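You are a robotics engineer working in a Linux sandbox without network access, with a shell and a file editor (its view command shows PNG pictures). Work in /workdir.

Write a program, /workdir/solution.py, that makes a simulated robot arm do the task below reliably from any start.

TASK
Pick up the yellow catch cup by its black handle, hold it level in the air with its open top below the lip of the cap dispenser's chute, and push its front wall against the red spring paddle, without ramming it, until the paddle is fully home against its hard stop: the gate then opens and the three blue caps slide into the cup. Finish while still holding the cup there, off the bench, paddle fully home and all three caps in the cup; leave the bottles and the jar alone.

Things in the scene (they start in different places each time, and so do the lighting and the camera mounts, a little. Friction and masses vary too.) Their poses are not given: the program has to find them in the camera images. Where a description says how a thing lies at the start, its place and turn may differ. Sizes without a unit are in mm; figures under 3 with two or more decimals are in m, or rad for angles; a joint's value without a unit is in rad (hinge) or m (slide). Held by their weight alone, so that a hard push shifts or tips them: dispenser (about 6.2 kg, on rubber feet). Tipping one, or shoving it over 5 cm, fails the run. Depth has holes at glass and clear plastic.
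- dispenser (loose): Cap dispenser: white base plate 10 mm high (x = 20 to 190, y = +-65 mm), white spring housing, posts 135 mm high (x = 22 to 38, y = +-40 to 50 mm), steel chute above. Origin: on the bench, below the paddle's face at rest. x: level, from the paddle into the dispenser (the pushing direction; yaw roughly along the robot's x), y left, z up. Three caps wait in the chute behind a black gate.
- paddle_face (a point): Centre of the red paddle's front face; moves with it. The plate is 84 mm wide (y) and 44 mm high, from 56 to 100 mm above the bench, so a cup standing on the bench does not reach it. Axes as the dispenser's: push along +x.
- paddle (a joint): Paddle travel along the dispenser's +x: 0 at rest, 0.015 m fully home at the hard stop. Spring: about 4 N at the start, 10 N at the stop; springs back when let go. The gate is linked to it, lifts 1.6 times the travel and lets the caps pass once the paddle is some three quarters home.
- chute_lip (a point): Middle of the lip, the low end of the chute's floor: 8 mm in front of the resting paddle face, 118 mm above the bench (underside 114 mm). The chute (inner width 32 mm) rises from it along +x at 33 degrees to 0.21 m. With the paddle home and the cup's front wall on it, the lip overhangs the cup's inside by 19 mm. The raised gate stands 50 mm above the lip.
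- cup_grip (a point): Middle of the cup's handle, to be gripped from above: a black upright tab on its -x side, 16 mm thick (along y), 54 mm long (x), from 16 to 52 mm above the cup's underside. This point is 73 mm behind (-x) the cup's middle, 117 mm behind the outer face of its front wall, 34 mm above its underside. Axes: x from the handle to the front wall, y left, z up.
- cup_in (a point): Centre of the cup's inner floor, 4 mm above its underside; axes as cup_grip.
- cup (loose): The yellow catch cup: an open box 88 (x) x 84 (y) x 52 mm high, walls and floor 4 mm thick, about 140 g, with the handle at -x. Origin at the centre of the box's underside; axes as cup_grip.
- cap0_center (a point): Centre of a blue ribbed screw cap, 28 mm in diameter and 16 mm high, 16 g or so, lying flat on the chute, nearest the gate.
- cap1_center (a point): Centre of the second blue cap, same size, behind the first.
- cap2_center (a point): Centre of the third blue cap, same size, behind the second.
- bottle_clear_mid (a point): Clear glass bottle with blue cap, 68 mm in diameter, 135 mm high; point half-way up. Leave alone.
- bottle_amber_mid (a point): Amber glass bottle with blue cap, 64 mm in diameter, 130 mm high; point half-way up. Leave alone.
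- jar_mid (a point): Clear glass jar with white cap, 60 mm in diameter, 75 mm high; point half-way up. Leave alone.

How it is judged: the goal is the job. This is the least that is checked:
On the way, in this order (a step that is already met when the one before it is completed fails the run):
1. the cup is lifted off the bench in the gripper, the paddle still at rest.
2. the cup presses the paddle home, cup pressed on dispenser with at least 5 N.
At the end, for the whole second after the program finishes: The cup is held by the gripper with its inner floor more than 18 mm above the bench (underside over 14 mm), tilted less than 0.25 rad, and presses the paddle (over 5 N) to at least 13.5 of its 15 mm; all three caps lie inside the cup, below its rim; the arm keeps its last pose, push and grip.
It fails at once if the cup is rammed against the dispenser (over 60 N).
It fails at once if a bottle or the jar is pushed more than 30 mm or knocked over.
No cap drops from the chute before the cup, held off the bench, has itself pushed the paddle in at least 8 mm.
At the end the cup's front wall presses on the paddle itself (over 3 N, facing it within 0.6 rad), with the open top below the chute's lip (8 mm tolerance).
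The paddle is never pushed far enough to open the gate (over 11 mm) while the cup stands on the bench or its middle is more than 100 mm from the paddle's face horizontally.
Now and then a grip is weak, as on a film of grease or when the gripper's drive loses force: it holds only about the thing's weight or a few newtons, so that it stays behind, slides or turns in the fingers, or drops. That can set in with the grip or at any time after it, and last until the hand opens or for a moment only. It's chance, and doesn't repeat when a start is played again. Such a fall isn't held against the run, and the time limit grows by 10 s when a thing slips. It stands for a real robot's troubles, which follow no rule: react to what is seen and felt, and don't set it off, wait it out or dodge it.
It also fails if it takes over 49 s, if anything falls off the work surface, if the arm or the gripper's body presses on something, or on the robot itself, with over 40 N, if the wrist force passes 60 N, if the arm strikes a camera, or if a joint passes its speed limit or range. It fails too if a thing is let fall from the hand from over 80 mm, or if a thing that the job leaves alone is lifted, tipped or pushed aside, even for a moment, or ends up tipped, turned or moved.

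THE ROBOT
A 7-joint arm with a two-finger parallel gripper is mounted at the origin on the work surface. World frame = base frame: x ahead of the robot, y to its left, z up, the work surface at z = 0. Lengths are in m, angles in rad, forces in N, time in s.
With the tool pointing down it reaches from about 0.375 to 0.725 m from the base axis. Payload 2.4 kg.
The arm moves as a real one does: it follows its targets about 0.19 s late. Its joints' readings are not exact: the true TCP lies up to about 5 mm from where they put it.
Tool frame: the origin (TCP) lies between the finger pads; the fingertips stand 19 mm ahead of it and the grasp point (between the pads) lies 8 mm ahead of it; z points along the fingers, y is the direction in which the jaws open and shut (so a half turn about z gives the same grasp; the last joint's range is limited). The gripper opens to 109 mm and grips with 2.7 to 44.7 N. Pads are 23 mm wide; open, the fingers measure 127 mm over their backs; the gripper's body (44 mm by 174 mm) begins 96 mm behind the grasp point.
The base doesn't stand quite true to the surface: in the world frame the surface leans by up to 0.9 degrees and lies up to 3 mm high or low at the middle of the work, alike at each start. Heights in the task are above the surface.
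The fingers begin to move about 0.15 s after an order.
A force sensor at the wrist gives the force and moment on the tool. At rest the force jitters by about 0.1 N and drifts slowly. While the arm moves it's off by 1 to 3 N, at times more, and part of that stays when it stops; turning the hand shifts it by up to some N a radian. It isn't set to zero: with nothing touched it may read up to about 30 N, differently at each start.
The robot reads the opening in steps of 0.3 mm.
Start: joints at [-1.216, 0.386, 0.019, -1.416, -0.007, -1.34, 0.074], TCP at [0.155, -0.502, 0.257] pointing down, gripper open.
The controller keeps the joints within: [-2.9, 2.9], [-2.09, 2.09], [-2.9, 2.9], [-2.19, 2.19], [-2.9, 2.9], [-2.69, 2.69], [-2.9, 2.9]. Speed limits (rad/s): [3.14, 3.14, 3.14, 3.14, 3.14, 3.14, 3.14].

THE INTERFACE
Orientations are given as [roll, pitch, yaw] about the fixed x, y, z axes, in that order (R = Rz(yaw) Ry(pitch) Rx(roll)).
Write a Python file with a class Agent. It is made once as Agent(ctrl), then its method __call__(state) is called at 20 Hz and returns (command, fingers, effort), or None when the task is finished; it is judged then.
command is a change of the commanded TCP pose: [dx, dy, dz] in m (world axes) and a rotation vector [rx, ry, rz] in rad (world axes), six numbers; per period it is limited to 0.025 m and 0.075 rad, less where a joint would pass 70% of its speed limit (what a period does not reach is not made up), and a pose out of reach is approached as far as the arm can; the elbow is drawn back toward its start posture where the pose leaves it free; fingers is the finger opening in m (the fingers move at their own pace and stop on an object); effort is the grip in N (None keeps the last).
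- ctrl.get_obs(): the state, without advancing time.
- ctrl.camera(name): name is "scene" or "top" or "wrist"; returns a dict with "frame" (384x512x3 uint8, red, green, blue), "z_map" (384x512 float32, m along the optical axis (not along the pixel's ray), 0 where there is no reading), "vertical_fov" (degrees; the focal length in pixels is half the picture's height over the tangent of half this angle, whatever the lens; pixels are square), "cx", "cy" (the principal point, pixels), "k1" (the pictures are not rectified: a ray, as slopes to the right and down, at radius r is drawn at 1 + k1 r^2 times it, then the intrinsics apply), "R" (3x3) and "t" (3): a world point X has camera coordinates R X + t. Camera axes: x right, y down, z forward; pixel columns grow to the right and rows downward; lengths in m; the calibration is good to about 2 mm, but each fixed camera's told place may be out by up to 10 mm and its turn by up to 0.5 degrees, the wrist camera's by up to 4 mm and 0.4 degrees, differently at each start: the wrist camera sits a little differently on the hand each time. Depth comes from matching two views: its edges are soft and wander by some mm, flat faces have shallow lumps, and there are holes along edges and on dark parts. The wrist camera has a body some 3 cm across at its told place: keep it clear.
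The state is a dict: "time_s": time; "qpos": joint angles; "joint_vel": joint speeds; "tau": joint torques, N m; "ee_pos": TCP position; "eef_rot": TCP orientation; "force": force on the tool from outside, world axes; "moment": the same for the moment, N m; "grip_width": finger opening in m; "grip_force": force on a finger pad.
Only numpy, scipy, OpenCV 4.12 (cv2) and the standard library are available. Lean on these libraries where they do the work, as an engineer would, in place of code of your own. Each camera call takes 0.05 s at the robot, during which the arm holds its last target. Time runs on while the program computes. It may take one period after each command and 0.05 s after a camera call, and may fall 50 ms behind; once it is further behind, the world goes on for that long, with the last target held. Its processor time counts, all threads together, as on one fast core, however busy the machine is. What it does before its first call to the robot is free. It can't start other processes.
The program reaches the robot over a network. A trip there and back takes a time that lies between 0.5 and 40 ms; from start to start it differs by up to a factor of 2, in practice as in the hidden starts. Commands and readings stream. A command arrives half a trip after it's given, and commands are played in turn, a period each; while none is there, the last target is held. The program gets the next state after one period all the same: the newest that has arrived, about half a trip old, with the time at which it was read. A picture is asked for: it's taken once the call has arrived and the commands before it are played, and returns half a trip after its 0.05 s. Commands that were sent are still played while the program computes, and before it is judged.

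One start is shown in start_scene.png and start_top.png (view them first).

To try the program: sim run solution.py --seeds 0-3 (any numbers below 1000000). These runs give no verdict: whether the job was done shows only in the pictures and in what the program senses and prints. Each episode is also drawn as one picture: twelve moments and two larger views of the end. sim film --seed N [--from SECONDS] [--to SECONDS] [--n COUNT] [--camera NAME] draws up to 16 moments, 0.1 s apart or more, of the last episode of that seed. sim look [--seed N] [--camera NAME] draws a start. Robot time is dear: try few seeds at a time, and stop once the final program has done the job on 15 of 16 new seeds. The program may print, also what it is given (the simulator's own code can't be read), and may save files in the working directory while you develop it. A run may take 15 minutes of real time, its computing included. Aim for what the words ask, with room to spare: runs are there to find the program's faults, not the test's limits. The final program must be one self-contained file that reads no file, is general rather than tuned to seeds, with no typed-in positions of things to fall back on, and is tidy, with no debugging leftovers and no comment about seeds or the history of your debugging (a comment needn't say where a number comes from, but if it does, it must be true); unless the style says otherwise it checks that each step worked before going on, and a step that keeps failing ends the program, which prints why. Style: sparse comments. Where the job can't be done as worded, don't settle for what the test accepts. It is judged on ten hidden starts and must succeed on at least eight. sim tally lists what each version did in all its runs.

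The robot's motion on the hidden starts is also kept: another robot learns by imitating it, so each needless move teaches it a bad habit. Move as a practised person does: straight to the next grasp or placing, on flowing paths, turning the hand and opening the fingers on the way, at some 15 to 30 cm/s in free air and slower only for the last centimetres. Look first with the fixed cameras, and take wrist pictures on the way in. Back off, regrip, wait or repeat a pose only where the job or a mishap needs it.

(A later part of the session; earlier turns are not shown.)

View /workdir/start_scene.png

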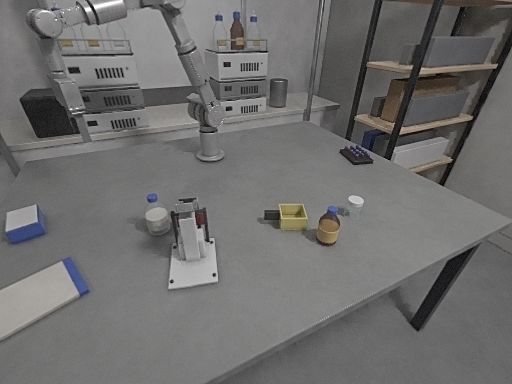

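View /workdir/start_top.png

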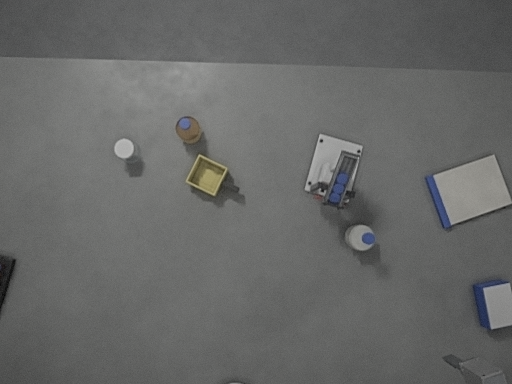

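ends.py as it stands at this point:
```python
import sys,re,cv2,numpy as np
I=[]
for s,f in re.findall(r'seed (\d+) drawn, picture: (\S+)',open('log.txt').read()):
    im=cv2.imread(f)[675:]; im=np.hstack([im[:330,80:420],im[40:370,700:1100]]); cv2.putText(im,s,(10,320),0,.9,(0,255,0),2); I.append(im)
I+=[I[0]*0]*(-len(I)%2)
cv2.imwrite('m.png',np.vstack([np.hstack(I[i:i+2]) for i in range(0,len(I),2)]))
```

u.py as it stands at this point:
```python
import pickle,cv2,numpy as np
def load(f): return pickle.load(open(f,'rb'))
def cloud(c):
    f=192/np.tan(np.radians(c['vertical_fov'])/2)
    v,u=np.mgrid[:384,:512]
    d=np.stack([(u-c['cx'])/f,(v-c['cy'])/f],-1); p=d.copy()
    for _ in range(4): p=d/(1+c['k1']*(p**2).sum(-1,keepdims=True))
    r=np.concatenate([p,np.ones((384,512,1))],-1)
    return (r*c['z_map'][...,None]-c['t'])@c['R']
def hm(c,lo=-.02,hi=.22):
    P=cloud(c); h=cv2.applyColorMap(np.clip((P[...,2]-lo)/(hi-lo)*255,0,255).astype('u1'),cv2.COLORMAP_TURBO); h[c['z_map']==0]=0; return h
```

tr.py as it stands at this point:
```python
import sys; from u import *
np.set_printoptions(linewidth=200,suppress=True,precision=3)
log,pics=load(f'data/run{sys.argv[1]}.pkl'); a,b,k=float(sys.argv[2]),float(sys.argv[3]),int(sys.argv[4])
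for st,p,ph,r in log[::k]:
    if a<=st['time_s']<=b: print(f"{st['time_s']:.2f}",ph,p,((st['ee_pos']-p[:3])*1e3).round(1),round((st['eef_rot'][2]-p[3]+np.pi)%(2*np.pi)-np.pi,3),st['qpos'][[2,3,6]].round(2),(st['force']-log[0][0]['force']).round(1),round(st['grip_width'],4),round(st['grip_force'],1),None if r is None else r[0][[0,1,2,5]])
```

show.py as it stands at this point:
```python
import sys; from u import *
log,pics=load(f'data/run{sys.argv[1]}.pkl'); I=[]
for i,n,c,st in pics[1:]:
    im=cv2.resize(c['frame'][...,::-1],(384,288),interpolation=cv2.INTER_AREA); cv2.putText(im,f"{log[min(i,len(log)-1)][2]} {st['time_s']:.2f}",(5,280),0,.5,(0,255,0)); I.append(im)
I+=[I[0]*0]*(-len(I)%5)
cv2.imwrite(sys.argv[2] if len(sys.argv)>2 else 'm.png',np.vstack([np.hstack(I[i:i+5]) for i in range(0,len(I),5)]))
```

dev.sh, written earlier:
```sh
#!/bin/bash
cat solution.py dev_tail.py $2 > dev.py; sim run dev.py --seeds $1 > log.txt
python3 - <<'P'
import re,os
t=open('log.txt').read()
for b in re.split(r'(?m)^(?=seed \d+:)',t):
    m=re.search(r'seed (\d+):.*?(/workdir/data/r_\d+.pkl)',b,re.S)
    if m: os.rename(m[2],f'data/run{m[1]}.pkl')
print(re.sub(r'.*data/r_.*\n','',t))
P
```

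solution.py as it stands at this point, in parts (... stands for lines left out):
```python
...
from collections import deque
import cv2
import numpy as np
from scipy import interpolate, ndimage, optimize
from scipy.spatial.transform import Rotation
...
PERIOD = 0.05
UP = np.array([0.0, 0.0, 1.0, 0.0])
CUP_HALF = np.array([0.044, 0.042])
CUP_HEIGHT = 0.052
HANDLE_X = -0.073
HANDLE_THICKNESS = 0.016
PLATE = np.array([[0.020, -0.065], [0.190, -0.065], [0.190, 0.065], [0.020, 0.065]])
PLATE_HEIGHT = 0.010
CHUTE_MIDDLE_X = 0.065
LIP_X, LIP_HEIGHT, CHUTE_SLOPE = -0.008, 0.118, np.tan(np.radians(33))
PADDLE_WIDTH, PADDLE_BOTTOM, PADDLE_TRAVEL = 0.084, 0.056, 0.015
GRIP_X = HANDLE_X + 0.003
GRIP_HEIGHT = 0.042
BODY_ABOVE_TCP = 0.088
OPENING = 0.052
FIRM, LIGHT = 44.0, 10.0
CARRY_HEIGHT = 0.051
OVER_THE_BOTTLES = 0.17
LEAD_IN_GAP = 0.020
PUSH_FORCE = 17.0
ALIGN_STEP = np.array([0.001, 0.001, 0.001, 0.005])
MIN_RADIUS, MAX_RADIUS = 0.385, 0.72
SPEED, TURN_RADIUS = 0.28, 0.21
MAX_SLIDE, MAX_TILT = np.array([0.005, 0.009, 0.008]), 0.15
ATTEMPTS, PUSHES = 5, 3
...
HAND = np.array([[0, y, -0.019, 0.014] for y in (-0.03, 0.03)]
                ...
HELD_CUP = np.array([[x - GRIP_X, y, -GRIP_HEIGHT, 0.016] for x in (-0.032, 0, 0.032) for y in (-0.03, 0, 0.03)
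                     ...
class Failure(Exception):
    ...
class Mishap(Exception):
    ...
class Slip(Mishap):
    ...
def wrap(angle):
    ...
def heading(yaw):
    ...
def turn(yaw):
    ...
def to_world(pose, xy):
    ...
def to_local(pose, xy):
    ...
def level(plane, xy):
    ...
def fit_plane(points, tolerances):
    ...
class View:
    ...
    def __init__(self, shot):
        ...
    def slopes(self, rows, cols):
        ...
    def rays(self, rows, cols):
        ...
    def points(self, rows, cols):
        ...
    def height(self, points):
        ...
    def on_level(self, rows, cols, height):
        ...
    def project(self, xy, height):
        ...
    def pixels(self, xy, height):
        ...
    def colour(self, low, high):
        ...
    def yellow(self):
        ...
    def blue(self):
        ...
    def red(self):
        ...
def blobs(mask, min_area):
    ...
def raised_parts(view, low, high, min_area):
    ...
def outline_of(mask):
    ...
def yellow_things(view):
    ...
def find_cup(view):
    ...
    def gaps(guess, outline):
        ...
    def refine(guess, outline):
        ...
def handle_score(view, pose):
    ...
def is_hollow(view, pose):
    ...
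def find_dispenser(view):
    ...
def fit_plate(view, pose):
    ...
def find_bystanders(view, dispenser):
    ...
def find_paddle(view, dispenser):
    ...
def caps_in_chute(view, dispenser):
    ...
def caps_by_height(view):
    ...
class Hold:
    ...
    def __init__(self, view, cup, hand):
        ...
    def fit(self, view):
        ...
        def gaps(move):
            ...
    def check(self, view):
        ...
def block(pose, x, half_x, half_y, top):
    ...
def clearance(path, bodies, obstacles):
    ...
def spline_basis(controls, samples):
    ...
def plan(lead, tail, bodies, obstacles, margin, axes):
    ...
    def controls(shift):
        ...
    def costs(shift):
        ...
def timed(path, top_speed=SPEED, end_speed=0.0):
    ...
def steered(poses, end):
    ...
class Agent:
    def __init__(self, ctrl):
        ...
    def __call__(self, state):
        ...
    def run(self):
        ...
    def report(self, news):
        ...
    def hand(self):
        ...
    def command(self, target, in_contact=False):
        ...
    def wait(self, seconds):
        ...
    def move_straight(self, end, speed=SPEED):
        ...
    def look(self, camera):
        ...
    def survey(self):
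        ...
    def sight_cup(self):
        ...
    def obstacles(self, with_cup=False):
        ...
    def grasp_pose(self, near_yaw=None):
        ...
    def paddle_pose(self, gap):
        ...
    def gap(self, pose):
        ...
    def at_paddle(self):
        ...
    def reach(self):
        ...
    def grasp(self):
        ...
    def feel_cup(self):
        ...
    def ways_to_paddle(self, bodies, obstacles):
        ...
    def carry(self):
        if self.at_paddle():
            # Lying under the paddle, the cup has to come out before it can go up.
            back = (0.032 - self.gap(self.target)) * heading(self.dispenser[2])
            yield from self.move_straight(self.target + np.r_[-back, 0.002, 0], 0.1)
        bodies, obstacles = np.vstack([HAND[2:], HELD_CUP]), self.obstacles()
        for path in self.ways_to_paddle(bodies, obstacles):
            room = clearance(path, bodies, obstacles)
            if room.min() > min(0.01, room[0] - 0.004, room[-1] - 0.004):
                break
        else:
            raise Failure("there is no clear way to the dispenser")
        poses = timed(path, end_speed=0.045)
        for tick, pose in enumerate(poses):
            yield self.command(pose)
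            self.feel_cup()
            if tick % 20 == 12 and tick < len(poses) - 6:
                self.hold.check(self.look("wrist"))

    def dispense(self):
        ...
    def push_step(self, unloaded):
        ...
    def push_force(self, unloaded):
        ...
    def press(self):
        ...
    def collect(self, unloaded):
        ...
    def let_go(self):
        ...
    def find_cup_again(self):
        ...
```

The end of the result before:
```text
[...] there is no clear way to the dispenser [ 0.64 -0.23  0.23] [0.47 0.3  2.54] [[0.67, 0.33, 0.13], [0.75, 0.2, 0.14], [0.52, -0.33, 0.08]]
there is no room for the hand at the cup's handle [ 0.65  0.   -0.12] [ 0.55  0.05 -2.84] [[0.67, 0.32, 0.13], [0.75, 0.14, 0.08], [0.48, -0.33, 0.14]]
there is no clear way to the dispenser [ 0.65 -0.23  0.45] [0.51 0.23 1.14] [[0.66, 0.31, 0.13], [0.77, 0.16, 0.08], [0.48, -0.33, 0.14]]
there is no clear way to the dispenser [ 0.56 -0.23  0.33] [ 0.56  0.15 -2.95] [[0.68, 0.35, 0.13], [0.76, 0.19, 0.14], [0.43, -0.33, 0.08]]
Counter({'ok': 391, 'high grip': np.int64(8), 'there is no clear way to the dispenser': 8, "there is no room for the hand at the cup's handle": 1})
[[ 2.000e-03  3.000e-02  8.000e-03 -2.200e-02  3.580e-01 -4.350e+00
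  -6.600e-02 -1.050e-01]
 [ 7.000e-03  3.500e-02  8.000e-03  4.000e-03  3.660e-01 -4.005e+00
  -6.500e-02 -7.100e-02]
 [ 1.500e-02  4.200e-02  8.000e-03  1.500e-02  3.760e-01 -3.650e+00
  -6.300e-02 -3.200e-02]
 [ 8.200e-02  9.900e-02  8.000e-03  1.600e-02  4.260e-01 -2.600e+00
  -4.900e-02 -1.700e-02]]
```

```bash
cd /workdir; sed -i 's/if room.min() > min(0.01, room\[0\] - 0.004, room\[-1\] - 0.004):/if room.min() > min(0.006, room[0] - 0.004):/' solution.py; OMP_NUM_THREADS=1 python3 t6.py | tail -9
run(){ (cat inj.py; echo "KIND,WHEN,EFF='$2','$3',${4:-2.7}") > inj_run.py; ./dev.sh $1 inj_run.py; cat log.txt >> all.txt; }; rm -f all.txt
run 10 weak collect; run 11 drop collect; run 12 weak press 6; run 13 drop carry; cp all.txt log.txt; python3 ends.py
```

View /workdir/m.png

```text
Counter({'ok': 389, 'there is no clear way to the dispenser': 10, 'high grip': np.int64(8), "there is no room for the hand at the cup's handle": 1})
[[ 2.000e-03  3.000e-02  8.000e-03  2.000e-03  3.580e-01 -4.350e+00
  -6.600e-02 -9.800e-02]
 [ 7.000e-03  3.500e-02  8.000e-03  8.000e-03  3.660e-01 -4.006e+00
  -6.500e-02 -4.800e-02]
 [ 1.500e-02  4.200e-02  8.000e-03  1.500e-02  3.760e-01 -3.630e+00
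  -6.300e-02 -3.100e-02]
 [ 8.100e-02  9.900e-02  8.000e-03  1.600e-02  4.280e-01 -2.600e+00
  -4.900e-02 -1.800e-02]]
seed 10: ran (19.22 s)
  peaks (forces smoothed over 0.04 s; joint_speed as a share of its limit): {'wrist_N': 17.9, 'joint_speed': 0.79}
  printed:
    paddle [0.0066 0.012 ]
    inject weak collect 10.9917
    11.2 s: the cup slipped: its front by 11 mm, turning 0.03 rad
    paddle [ 0.0002 -0.0004]
    17.9 s: paddle home at 17 N, chute empty, the caps are hidden under the gate
    moves [(0.1, -0.1, 0.0), (-0.2, 1.1, -0.04), (-0.2, 0.7, -0.02), (-0.1, 0.3, -0.01), (0.1, 0.2, -0.0), (-0.0, -0.3, 0.0), (0.0, -0.9, 0.01), (-0.2, 0.8, -0.0), (-9.3, -5.3, 0.03), (-0.1, -0.3, 0.0), (0.2, -0.4, 0.01), (0.0, -0.6, 0.01), (-0.1, -0.5, 0.01), (-0.1, -0.0, 0.0), (-0.5, -0.4, 0.0), (-0.5, -0.2, 0.0)]
    hold [-0.0697 -0.0033  0.0437  0.0033] travel 0.01481820159798335
seed 10 drawn, picture: /workdir/pics/film_35_10.png
1 run

seed 11: ran (20.67 s)
  peaks (forces smoothed over 0.04 s; joint_speed as a share of its limit): {'wrist_N': 26.16, 'joint_speed': 0.39}
  printed:
    6.5 s: the cup slipped: its front by 19 mm, turning 0.15 rad
    paddle [ 0.004  -0.0028]
    inject drop collect 12.4917
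    12.7 s: the cup slipped: its front by 13 mm, turning 0.03 rad
    paddle [0.     0.0001]
    19.3 s: paddle home at 18 N, chute empty, caps seen in the cup
    moves [(0.3, -0.9, 0.01), (3.3, -18.8, 0.15), (-0.0, -0.1, -0.0), (-0.0, -0.2, -0.0), (0.1, -0.5, 0.0), (0.0, -0.1, 0.0), (0.3, -2.2, 0.05), (-0.2, -0.6, 0.03), (-10.4, -6.8, 0.03), (0.0, -0.9, 0.01), (0.3, -1.2, 0.02), (0.1, -0.5, 0.01), (-0.1, -1.1, 0.02), (-0.2, -1.3, 0.02), (-0.4, -0.7, 0.01), (-0.5, -0.6, 0.01)]
    hold [-0.0697  0.0005  0.044  -0.0122] travel 0.014863951074253898
seed 11 drawn, picture: /workdir/pics/film_36_11.png
1 run

seed 12: ran (17.97 s)
  peaks (forces smoothed over 0.04 s; joint_speed as a share of its limit): {'wrist_N': 17.44, 'joint_speed': 0.67}
  printed:
    paddle [0.0042 0.0003]
    inject weak press 8.1833
    9.8 s: the cup slipped: its front by 8 mm, turning 0.00 rad
    paddle [-0.0002 -0.0002]
    16.6 s: paddle home at 17 N, chute empty, caps seen in the cup
    moves [(0.1, -0.4, 0.0), (0.2, -0.8, 0.01), (-0.0, -1.3, 0.0), (0.1, -1.7, 0.01), (0.0, -1.6, 0.02), (-0.4, -0.9, 0.01), (-0.8, 0.0, 0.01), (-2.7, 0.3, 0.0), (-7.8, -0.2, 0.0), (0.0, -0.7, 0.0), (0.6, -0.8, 0.02), (-0.1, -1.4, 0.02), (-0.1, -1.5, 0.02), (-0.2, -1.1, 0.01), (-0.4, -0.8, 0.01), (-0.4, -0.5, 0.01)]
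    hold [-0.0703 -0.0013  0.0436 -0.0009] travel 0.014784561013471205
seed 12 drawn, picture: /workdir/pics/film_37_12.png
1 run

seed 13: ran (16.35 s)
  peaks (forces smoothed over 0.04 s; joint_speed as a share of its limit): {'wrist_N': 17.83, 'joint_speed': 0.24}
  printed:
    inject drop carry 6.3583
    6.7 s: the cup slipped: its front by 36 mm, turning 0.27 rad
    paddle [ 0.0046 -0.0001]
    15.0 s: paddle home at 17 N, chute empty, caps seen in the cup
    moves [(0.2, -1.2, 0.02), (-14.5, -26.8, -0.14), (0.0, -1.0, 0.01), (0.0, -0.6, 0.0), (0.1, -0.7, -0.0), (-0.0, -1.3, 0.01), (-0.2, -1.2, 0.01), (-0.2, -0.5, 0.01), (-0.2, -0.7, 0.01), (-0.3, -0.1, 0.0), (-0.3, -0.5, 0.0)]
    hold [-0.0722  0.0013  0.0427 -0.0099] travel 0.013949647195837593
seed 13 drawn, picture: /workdir/pics/film_38_13.png
1 run
```

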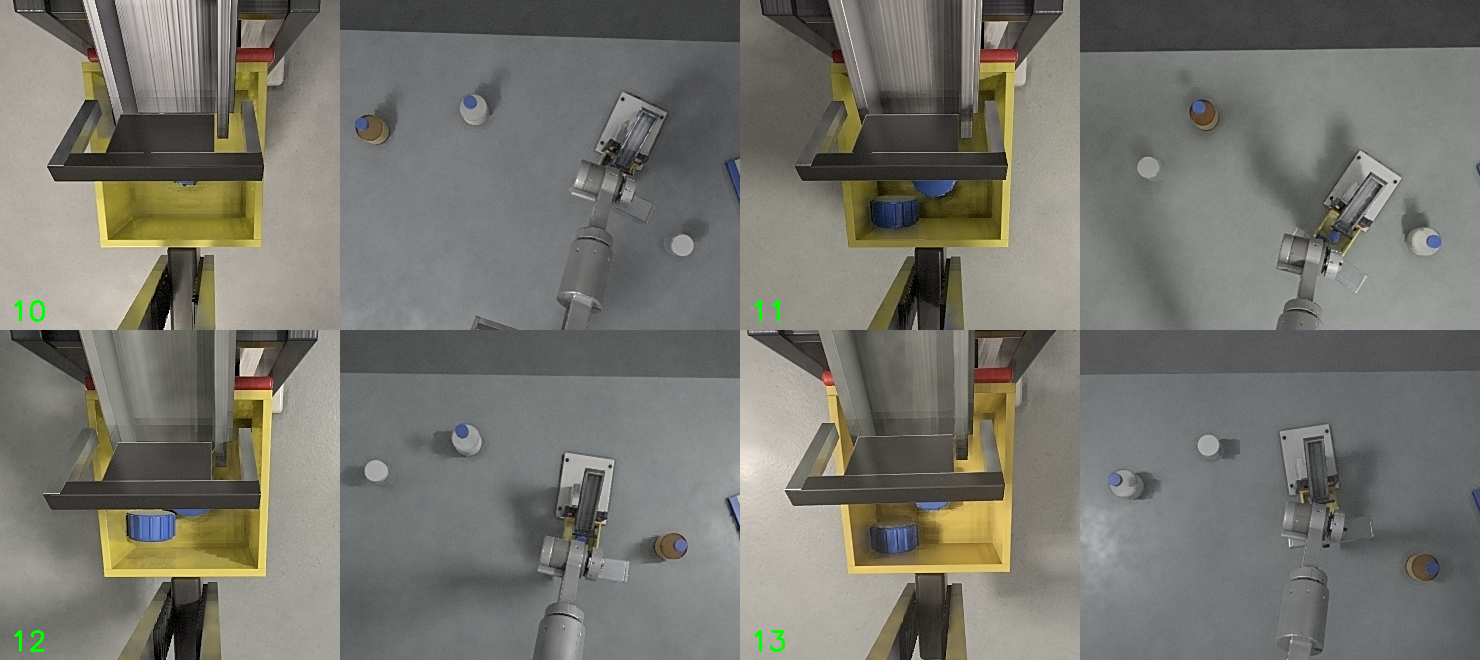

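```bash
cd /workdir; python3 - <<'E'
from u import *
np.set_printoptions(linewidth=200,suppress=True,precision=2)
for s in (10,12,44,11):
    log,_=load(f'data/run{s}.pkl'); v=np.array([l[0]['joint_vel'] for l in log]); i=np.abs(v).max(1).argmax(); print(s,log[i][0]['time_s'],log[i][2],v[i])
    f=np.array([l[0]['force'] for l in log]); f=np.linalg.norm(f-f[0],axis=1); i=f.argmax(); print('   F',f[i],log[i][0]['time_s'],log[i][2])
E
python3 tr.py 10 10.8 14 2 | cut -c1-175; python3 show.py 10
```

View /workdir/m.png

```text
10 5.5083 carry [ 0.05  0.01 -0.08  0.06  0.1  -0.06 -2.48]
   F 17.795221272345852 17.825 dispense/collect
12 5.9917 carry [-0.55  0.01 -0.16  0.    0.06 -0.   -0.88]
   F 17.85113007366666 16.6083 
44 4.3083 reach [ 0.22  0.31  0.08  0.31 -0.18 -0.05 -0.75]
   F 18.514832923035968 12.775 
11 6.3167 carry [-0.55 -0.08 -0.11 -0.17  0.3   0.1  -1.18]
   F 27.25521861469992 14.7 let_go
10.89 dispense/press [ 0.553 -0.195  0.094 -0.413] [-11.1  -1.4  -1.1] 0.001 [-0.1  -1.46  0.07] [-13.3   3.7   0.3] 0.0158 44.0 [ 0. -0.  0.  0.]
10.99 dispense/collect [ 0.554 -0.195  0.094 -0.413] [-11.4  -1.1  -1.5] 0.001 [-0.09 -1.46  0.08] [-14.5   4.3   0.4] 0.0158 44.0 [ 0. -0.  0.  0.]
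11.09 dispense/collect [ 0.556 -0.196  0.094 -0.413] [-7.3 -1.3 -0.1] -0.002 [-0.09 -1.46  0.08] [-5.8  0.9 -1.4] 0.0161 43.7 [ 0.001 -0.001  0.     0.   ]
11.19 let_go/move_straight [ 0.556 -0.197  0.094 -0.413] [-6.2 -1.4 -0.1] -0.001 [-0.08 -1.45  0.08] [-6.1  1.2 -2.1] 0.0161 43.7 [-0.001  0.     0.     0.   ]
11.34 let_go/move_straight [ 0.551 -0.195  0.094 -0.413] [ 0.4 -3.9 -0.2] -0.001 [-0.07 -1.45  0.09] [-6.7  1.6 -1.2] 0.0161 43.7 [-0.003  0.001  0.     0.   ]
11.44 let_go/move_straight [ 0.541 -0.191  0.094 -0.413] [10.4 -7.6 -0.4] -0.001 [-0.07 -1.45  0.09] [-6.9  1.6 -0.4] 0.0161 43.7 [-0.005  0.002  0.     0.   ]
11.54 let_go/move_straight [ 0.531 -0.187  0.094 -0.413] [ 18.6 -10.1  -1.3] -0.0 [-0.07 -1.46  0.09] [-4.2  2.2 -1.5] 0.0161 43.7 [-0.005  0.002  0.     0.   ]
11.64 let_go/move_straight [ 0.52  -0.183  0.094 -0.413] [ 25.1 -12.3  -0.6] -0.006 [-0.07 -1.49  0.1 ] [-0.1 -0.3 -1.7] 0.0161 43.7 [-0.005  0.002  0.     0.   ]
11.74 let_go/move_straight [ 0.51  -0.18   0.094 -0.413] [ 26.  -12.    0.1] -0.001 [-0.07 -1.52  0.09] [ 0.2 -0.4 -1.9] 0.0161 43.7 [-0.005  0.002  0.     0.   ]
11.84 let_go/move_straight [ 0.503 -0.177  0.094 -0.413] [ 22.9 -10.8   0.2] -0.0 [-0.07 -1.56  0.09] [ 1.4 -0.9 -1.5] 0.0161 43.7 [-0.003  0.001  0.     0.   ]
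11.94 let_go/move_straight [ 0.497 -0.175  0.094 -0.413] [18.9 -9.5  0.5] -0.004 [-0.07 -1.59  0.1 ] [ 0.5 -1.2 -2. ] 0.0161 43.7 [-0.002  0.001  0.     0.   ]
12.04 let_go/move_straight [ 0.494 -0.174  0.094 -0.413] [13.2 -7.3  0.7] -0.003 [-0.08 -1.62  0.1 ] [ 0.6 -0.1 -1.7] 0.0161 43.7 [-0.001  0.     0.     0.   ]
12.14 let_go/move_straight [ 0.493 -0.174  0.094 -0.413] [ 7.7 -5.3  0.9] -0.002 [-0.08 -1.64  0.09] [ 0.2 -0.6 -1.7] 0.0161 43.7 [-0.001  0.     0.     0.   ]
12.24 let_go [ 0.493 -0.174  0.091 -0.413] [ 3.5 -3.6  3.7] -0.001 [-0.08 -1.66  0.09] [-0.1 -0.8 -1.5] 0.0161 43.7 [ 0.     0.    -0.002  0.   ]
12.34 let_go [ 0.493 -0.174  0.083 -0.413] [ 1.4 -3.  11.6] 0.001 [-0.08 -1.66  0.09] [ 0.4 -0.5 -0.9] 0.0161 43.7 [ 0.     0.    -0.005  0.   ]
12.44 let_go [ 0.493 -0.174  0.072 -0.413] [ 0.6 -2.6 21.1] 0.002 [-0.08 -1.67  0.09] [-0.8 -0.7  0.5] 0.0161 43.7 [ 0.     0.    -0.006  0.   ]
12.54 let_go [ 0.493 -0.174  0.062 -0.413] [ 1.1 -1.8 25.6] 0.004 [-0.07 -1.68  0.09] [-1.1 -0.6  0.2] 0.0161 43.7 [ 0.     0.    -0.005  0.   ]
12.64 let_go [ 0.493 -0.174  0.054 -0.413] [ 0.7 -1.4 23.4] 0.004 [-0.07 -1.69  0.09] [ 0.5 -0.4 -0.6] 0.0161 43.7 [ 0.     0.    -0.004  0.   ]
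12.74 let_go [ 0.493 -0.174  0.049 -0.413] [ 0.2 -1.5 18.7] 0.003 [-0.07 -1.7   0.09] [-0.3  0.1  0.2] 0.0161 43.7 [ 0.     0.    -0.002  0.   ]
12.84 let_go [ 0.493 -0.174  0.045 -0.413] [-0.1 -1.6 13.5] 0.002 [-0.06 -1.71  0.09] [-0.2 -0.5 -0.7] 0.0161 43.7 [ 0.     0.    -0.001  0.   ]
12.94 let_go [ 0.493 -0.174  0.044 -0.413] [-0.3 -1.8  8.4] 0.002 [-0.06 -1.71  0.1 ] [ 0.4 -0.3 -0.5] 0.0161 43.7 [ 0.     0.    -0.001  0.   ]
13.04 let_go/wait [ 0.493 -0.174  0.044 -0.413] [-0.4 -1.9  4.4] 0.001 [-0.06 -1.72  0.1 ] [-0.9 -0.1 -1. ] 0.0161 43.7 [0. 0. 0. 0.]
13.14 let_go [ 0.493 -0.174  0.044 -0.413] [-0.1 -2.   3.6] 0.001 [-0.06 -1.72  0.1 ] [-2.   1.6 10.3] 0.0161 10.0 [0. 0. 0. 0.]
13.24 let_go [ 0.493 -0.174  0.044 -0.413] [ 0.3 -2.3  3.6] 0.001 [-0.06 -1.72  0.1 ] [-2.5  1.4 13.1] 0.0161 10.0 [0. 0. 0. 0.]
13.34 let_go [ 0.493 -0.174  0.044 -0.413] [ 0.9 -2.4  1.8] -0.0 [-0.06 -1.72  0.1 ] [ 0.1 -0.3 -0.4] 0.025 0.0 [0. 0. 0. 0.]
13.44 let_go [ 0.493 -0.174  0.044 -0.413] [-0.4 -2.   1.3] -0.0 [-0.05 -1.72  0.1 ] [ 0.  -0.1 -0.1] 0.039 0.0 [0. 0. 0. 0.]
13.54 reach/move_straight [ 0.492 -0.173  0.044 -0.413] [ 0.2 -2.4  1.2] 0.0 [-0.05 -1.72  0.1 ] [ 0.2 -0.4  0.1] 0.05 0.0 [-0.001  0.    -0.     0.   ]
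13.69 reach/move_straight [ 0.488 -0.171  0.044 -0.411] [ 4.4 -4.9  1. ] -0.001 [-0.05 -1.72  0.1 ] [-0.1 -0.1  0.2] 0.052 0.0 [-0.002  0.001 -0.     0.001]
13.79 reach/move_straight [ 0.485 -0.169  0.044 -0.41 ] [ 6.8 -6.5 -0.1] -0.002 [-0.05 -1.73  0.1 ] [-0.1 -0.5 -0.2] 0.052 0.0 [-0.001  0.001 -0.     0.   ]
13.89 reach/move_straight [ 0.484 -0.168  0.044 -0.41 ] [ 4.1 -5.8 -0.6] -0.003 [-0.05 -1.74  0.1 ] [ 0.4  0.3 -0.7] 0.052 0.0 [-0.  0. -0.  0.]
13.99 grasp [ 0.484 -0.168  0.044 -0.41 ] [ 0.7 -3.8 -0.1] -0.002 [-0.05 -1.75  0.1 ] [-0.6 -0.1  0.1] 0.052 0.0 [0. 0. 0. 0.]
```

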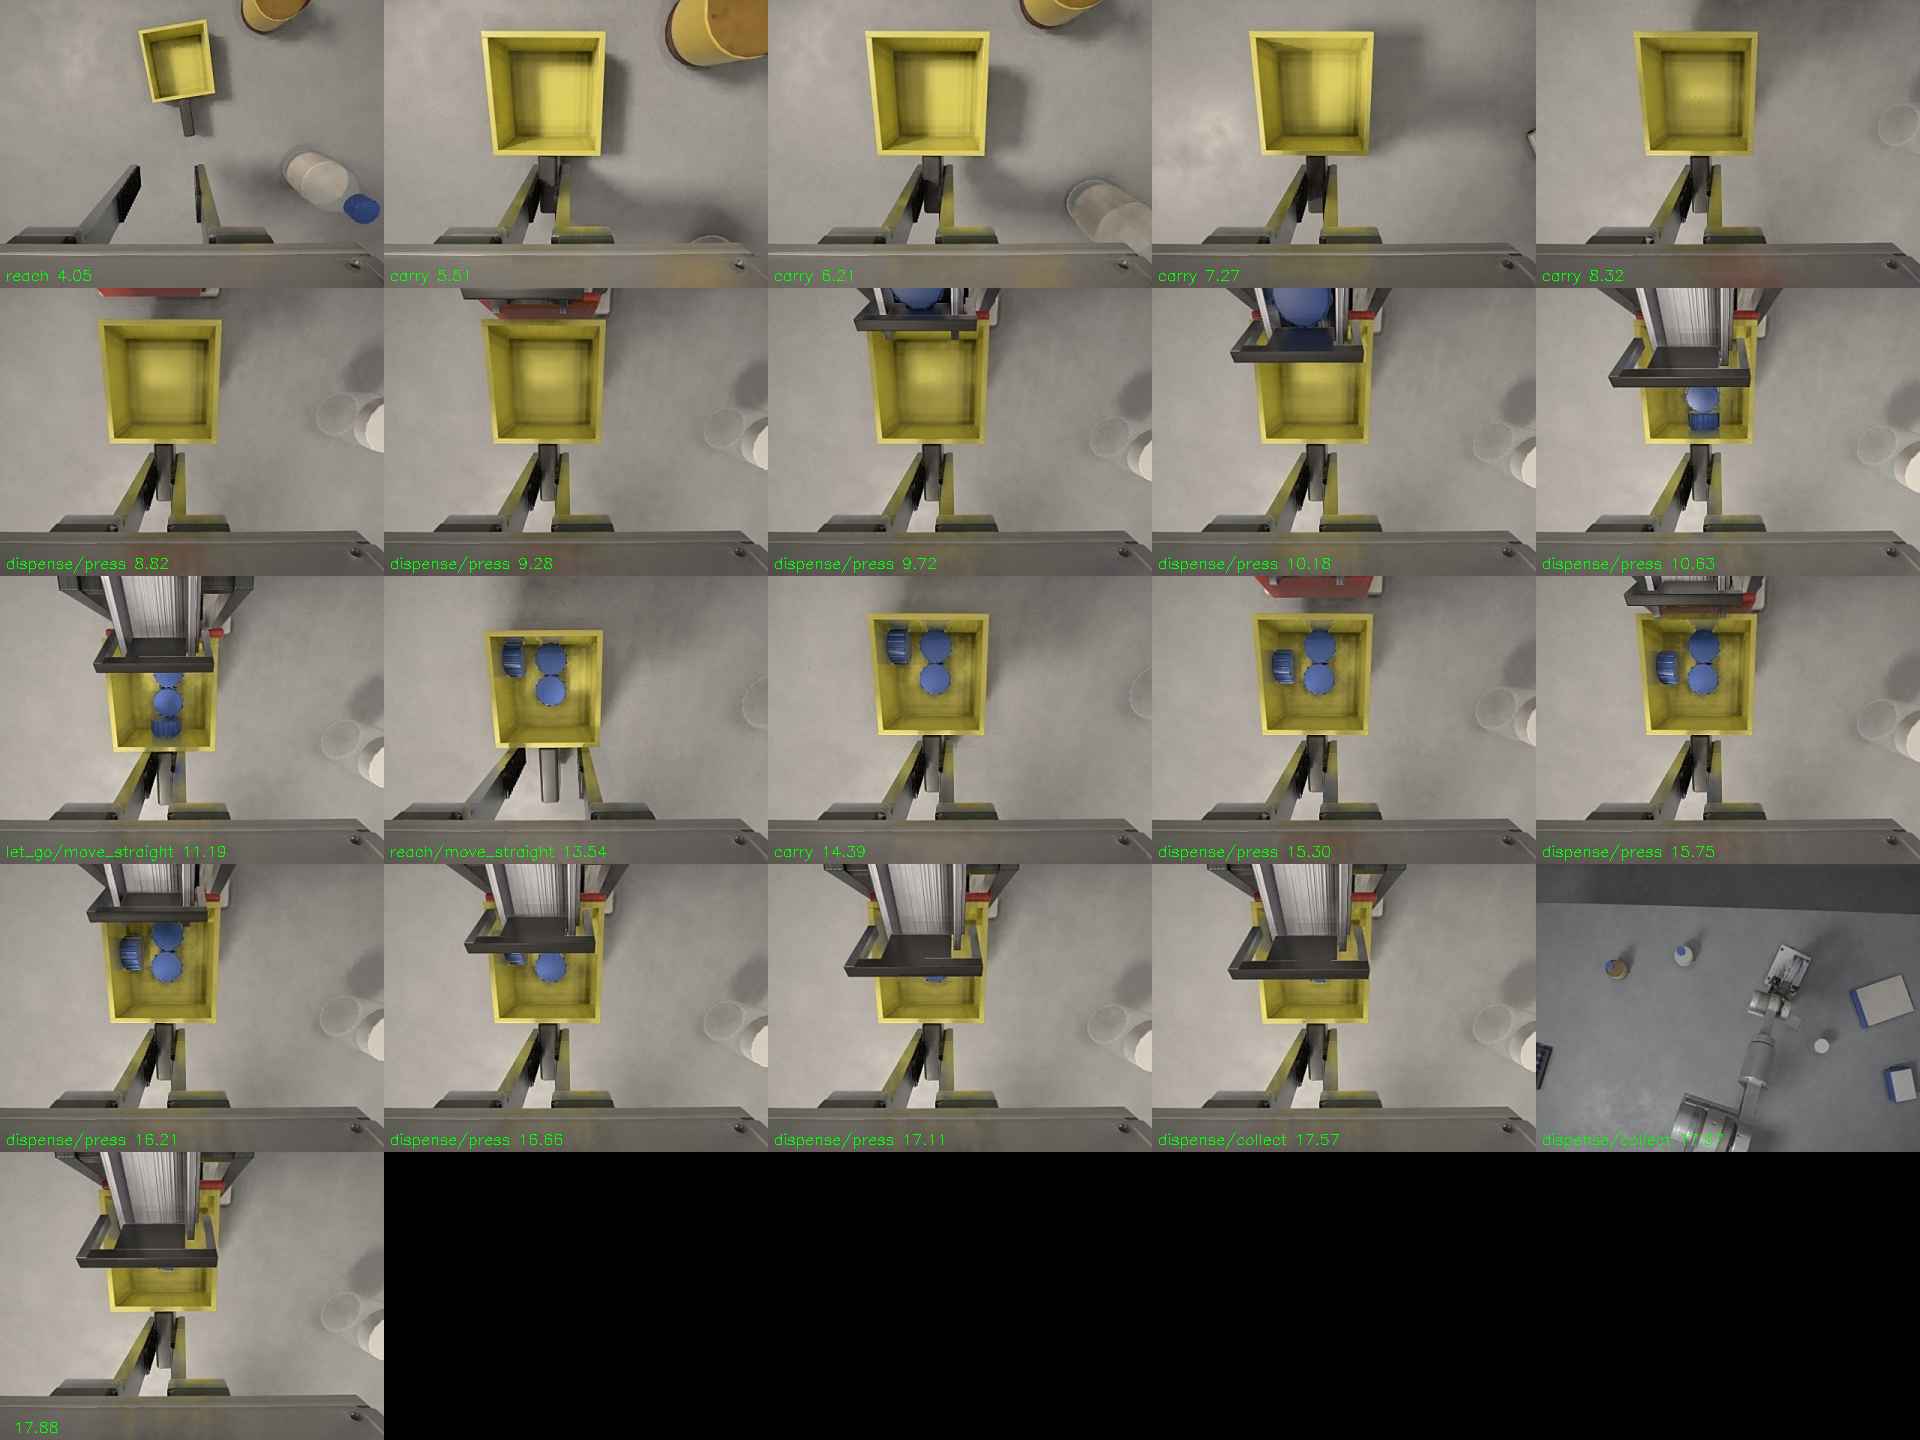

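```bash
cd /workdir; cat > t7.py <<'E'
from solution import *; from u import load; import sys
np.set_printoptions(linewidth=200,suppress=True,precision=2)
for s in sys.argv[1:]:
    log,pics=load(f'data/run{s}.pkl'); ph=[l[2] for l in log]; i=[k for k in range(len(ph)-1) if ph[k]=='grasp' and ph[k+1]!='grasp'][0]
    c=[find_cup(View(p[2])) for p in pics if p[1]=='wrist' and p[0]<=i+1]; c=[x for x in c if x is not None]
    print(s,'shift',to_local(c[-2],c[-1][:2])*1e3,'dyaw',round(wrap(c[-1][2]-c[-2][2]),3),'v7',np.array([l[0]['joint_vel'][6] for l in log[i-5:i+5]]),'w',np.array([l[0]['grip_width']*1e3 for l in log[i-5:i+3]]).round(1),'F',np.array([l[0]['grip_force'] for l in log[i-3:i+4]]).round(0))
E
python3 t7.py 0 2 3 10 12 44 43 22 27 28 23 33 50 60 11 13
```

```text
0 shift [ 0.44 -2.47] dyaw 0.008 v7 [-0.05 -0.05 -0.05 -0.05 -0.05 -0.05 -0.66 -0.03 -0.02 -0.03] w [52.  49.7 44.1 37.2 30.1 23.  15.8 15.8] F [ 0.  0.  0.  0. 36. 44. 44.]
2 shift [-0.23 -1.72] dyaw -0.002 v7 [-0.06 -0.06 -0.06 -0.06 -0.05 -0.06 -0.46 -0.11 -0.01 -0.04] w [52.  49.7 44.1 37.2 30.1 23.  15.8 15.8] F [ 0.  0.  0.  0. 37. 44. 44.]
3 shift [0.92 2.18] dyaw -0.014 v7 [-0.06 -0.06 -0.06 -0.06 -0.06 -0.05 -1.24 -0.05 -0.05 -0.05] w [52.  48.7 42.8 36.  28.8 21.7 15.8 15.8] F [ 0.  0.  0.  0. 44. 44. 44.]
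10 shift [0.54 3.55] dyaw -0.006 v7 [-0.06 -0.06 -0.06 -0.06 -0.06  0.   -2.48 -0.03 -0.03 -0.04] w [52.  48.7 42.8 36.  28.8 21.7 15.8 15.8] F [ 0.  0.  0.  0. 44. 44. 44.]
12 shift [ 0.12 -1.28] dyaw 0.005 v7 [-0.05 -0.06 -0.06 -0.06 -0.06 -0.06 -0.29 -0.05 -0.05 -0.06] w [52.  49.7 44.1 37.2 30.1 23.  15.8 15.8] F [ 0.  0.  0.  0. 39. 44. 44.]
44 shift [0.   3.78] dyaw -0.019 v7 [-0.07 -0.07 -0.07 -0.07 -0.07 -0.03  0.11 -0.07 -0.07 -0.11] w [52.  49.7 44.1 37.2 30.1 23.  15.8 15.8] F [ 0.  0.  0.  0. 43. 44. 44.]
43 shift [1.71 1.3 ] dyaw -0.016 v7 [-0.   -0.   -0.    0.    0.   -0.02 -0.54 -0.06 -0.08  0.07] w [52.  48.7 42.8 36.  28.8 21.7 15.8 15.8] F [ 0.  0.  0.  0. 44. 44. 44.]
22 shift [-0.84  1.12] dyaw -0.011 v7 [-0.    0.   -0.01 -0.01 -0.01 -0.01  0.53  0.   -0.02 -0.02] w [52.  49.7 44.1 37.2 30.1 23.  15.8 15.8] F [ 0.  0.  0.  0. 41. 44. 44.]
27 shift [ 0.32 -0.06] dyaw -0.003 v7 [-0.   -0.   -0.    0.    0.    0.    0.54  0.   -0.01 -0.01] w [52.  49.7 44.1 37.2 30.1 23.  15.8 15.8] F [ 0.  0.  0.  0. 38. 44. 44.]
28 shift [0.66 3.12] dyaw -0.009 v7 [-0.   -0.   -0.    0.    0.   -0.03 -0.46  0.01 -0.16 -0.01] w [52.  49.7 44.1 37.2 30.1 23.  16.1 15.8] F [ 0.  0.  0.  0. 43. 43. 43.]
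23 shift [1.45 0.76] dyaw -0.009 v7 [-0.06 -0.06 -0.06 -0.06 -0.06 -0.06 -0.13 -0.06 -0.07 -0.1 ] w [52.  48.7 42.8 36.  28.8 21.7 15.8 15.8] F [ 0.  0.  0.  0. 44. 44. 44.]
33 shift [-0.91 -0.16] dyaw 0.004 v7 [-0.05 -0.05 -0.06 -0.05 -0.06 -0.05  0.16 -0.06 -0.05 -0.14] w [52.  48.7 42.8 36.  28.8 21.7 15.8 15.8] F [ 0.  0.  0.  0. 44. 44. 44.]
50 shift [-0.47 -3.4 ] dyaw 0.003 v7 [-0.05 -0.05 -0.06 -0.06 -0.06 -0.06  0.19 -0.06 -0.05 -0.06] w [52.  48.7 42.8 36.  28.8 21.7 15.8 15.8] F [ 0.  0.  0.  0. 44. 44. 44.]
60 shift [ 0.29 -3.3 ] dyaw 0.005 v7 [-0.05 -0.05 -0.05 -0.05 -0.05 -0.05  0.1  -0.07 -0.03 -0.04] w [52.  48.7 42.8 36.  28.8 21.7 15.8 15.8] F [ 0.  0.  0.  0. 44. 44. 44.]
11 shift [ 2.54 -0.95] dyaw 0.016 v7 [-0.05 -0.05 -0.05 -0.05 -0.05 -0.05  0.46 -0.07 -0.06 -0.06] w [52.  48.7 42.8 36.  28.8 21.7 15.8 15.8] F [ 0.  0.  0.  1. 44. 44. 44.]
13 shift [-0.45 -0.75] dyaw 0.013 v7 [-0.05 -0.05 -0.05 -0.05 -0.04 -0.04 -0.08 -0.03 -0.03 -0.03] w [52.  48.7 42.8 36.  28.8 21.7 15.8 15.8] F [ 0.  0.  0.  0. 44. 44. 44.]
```

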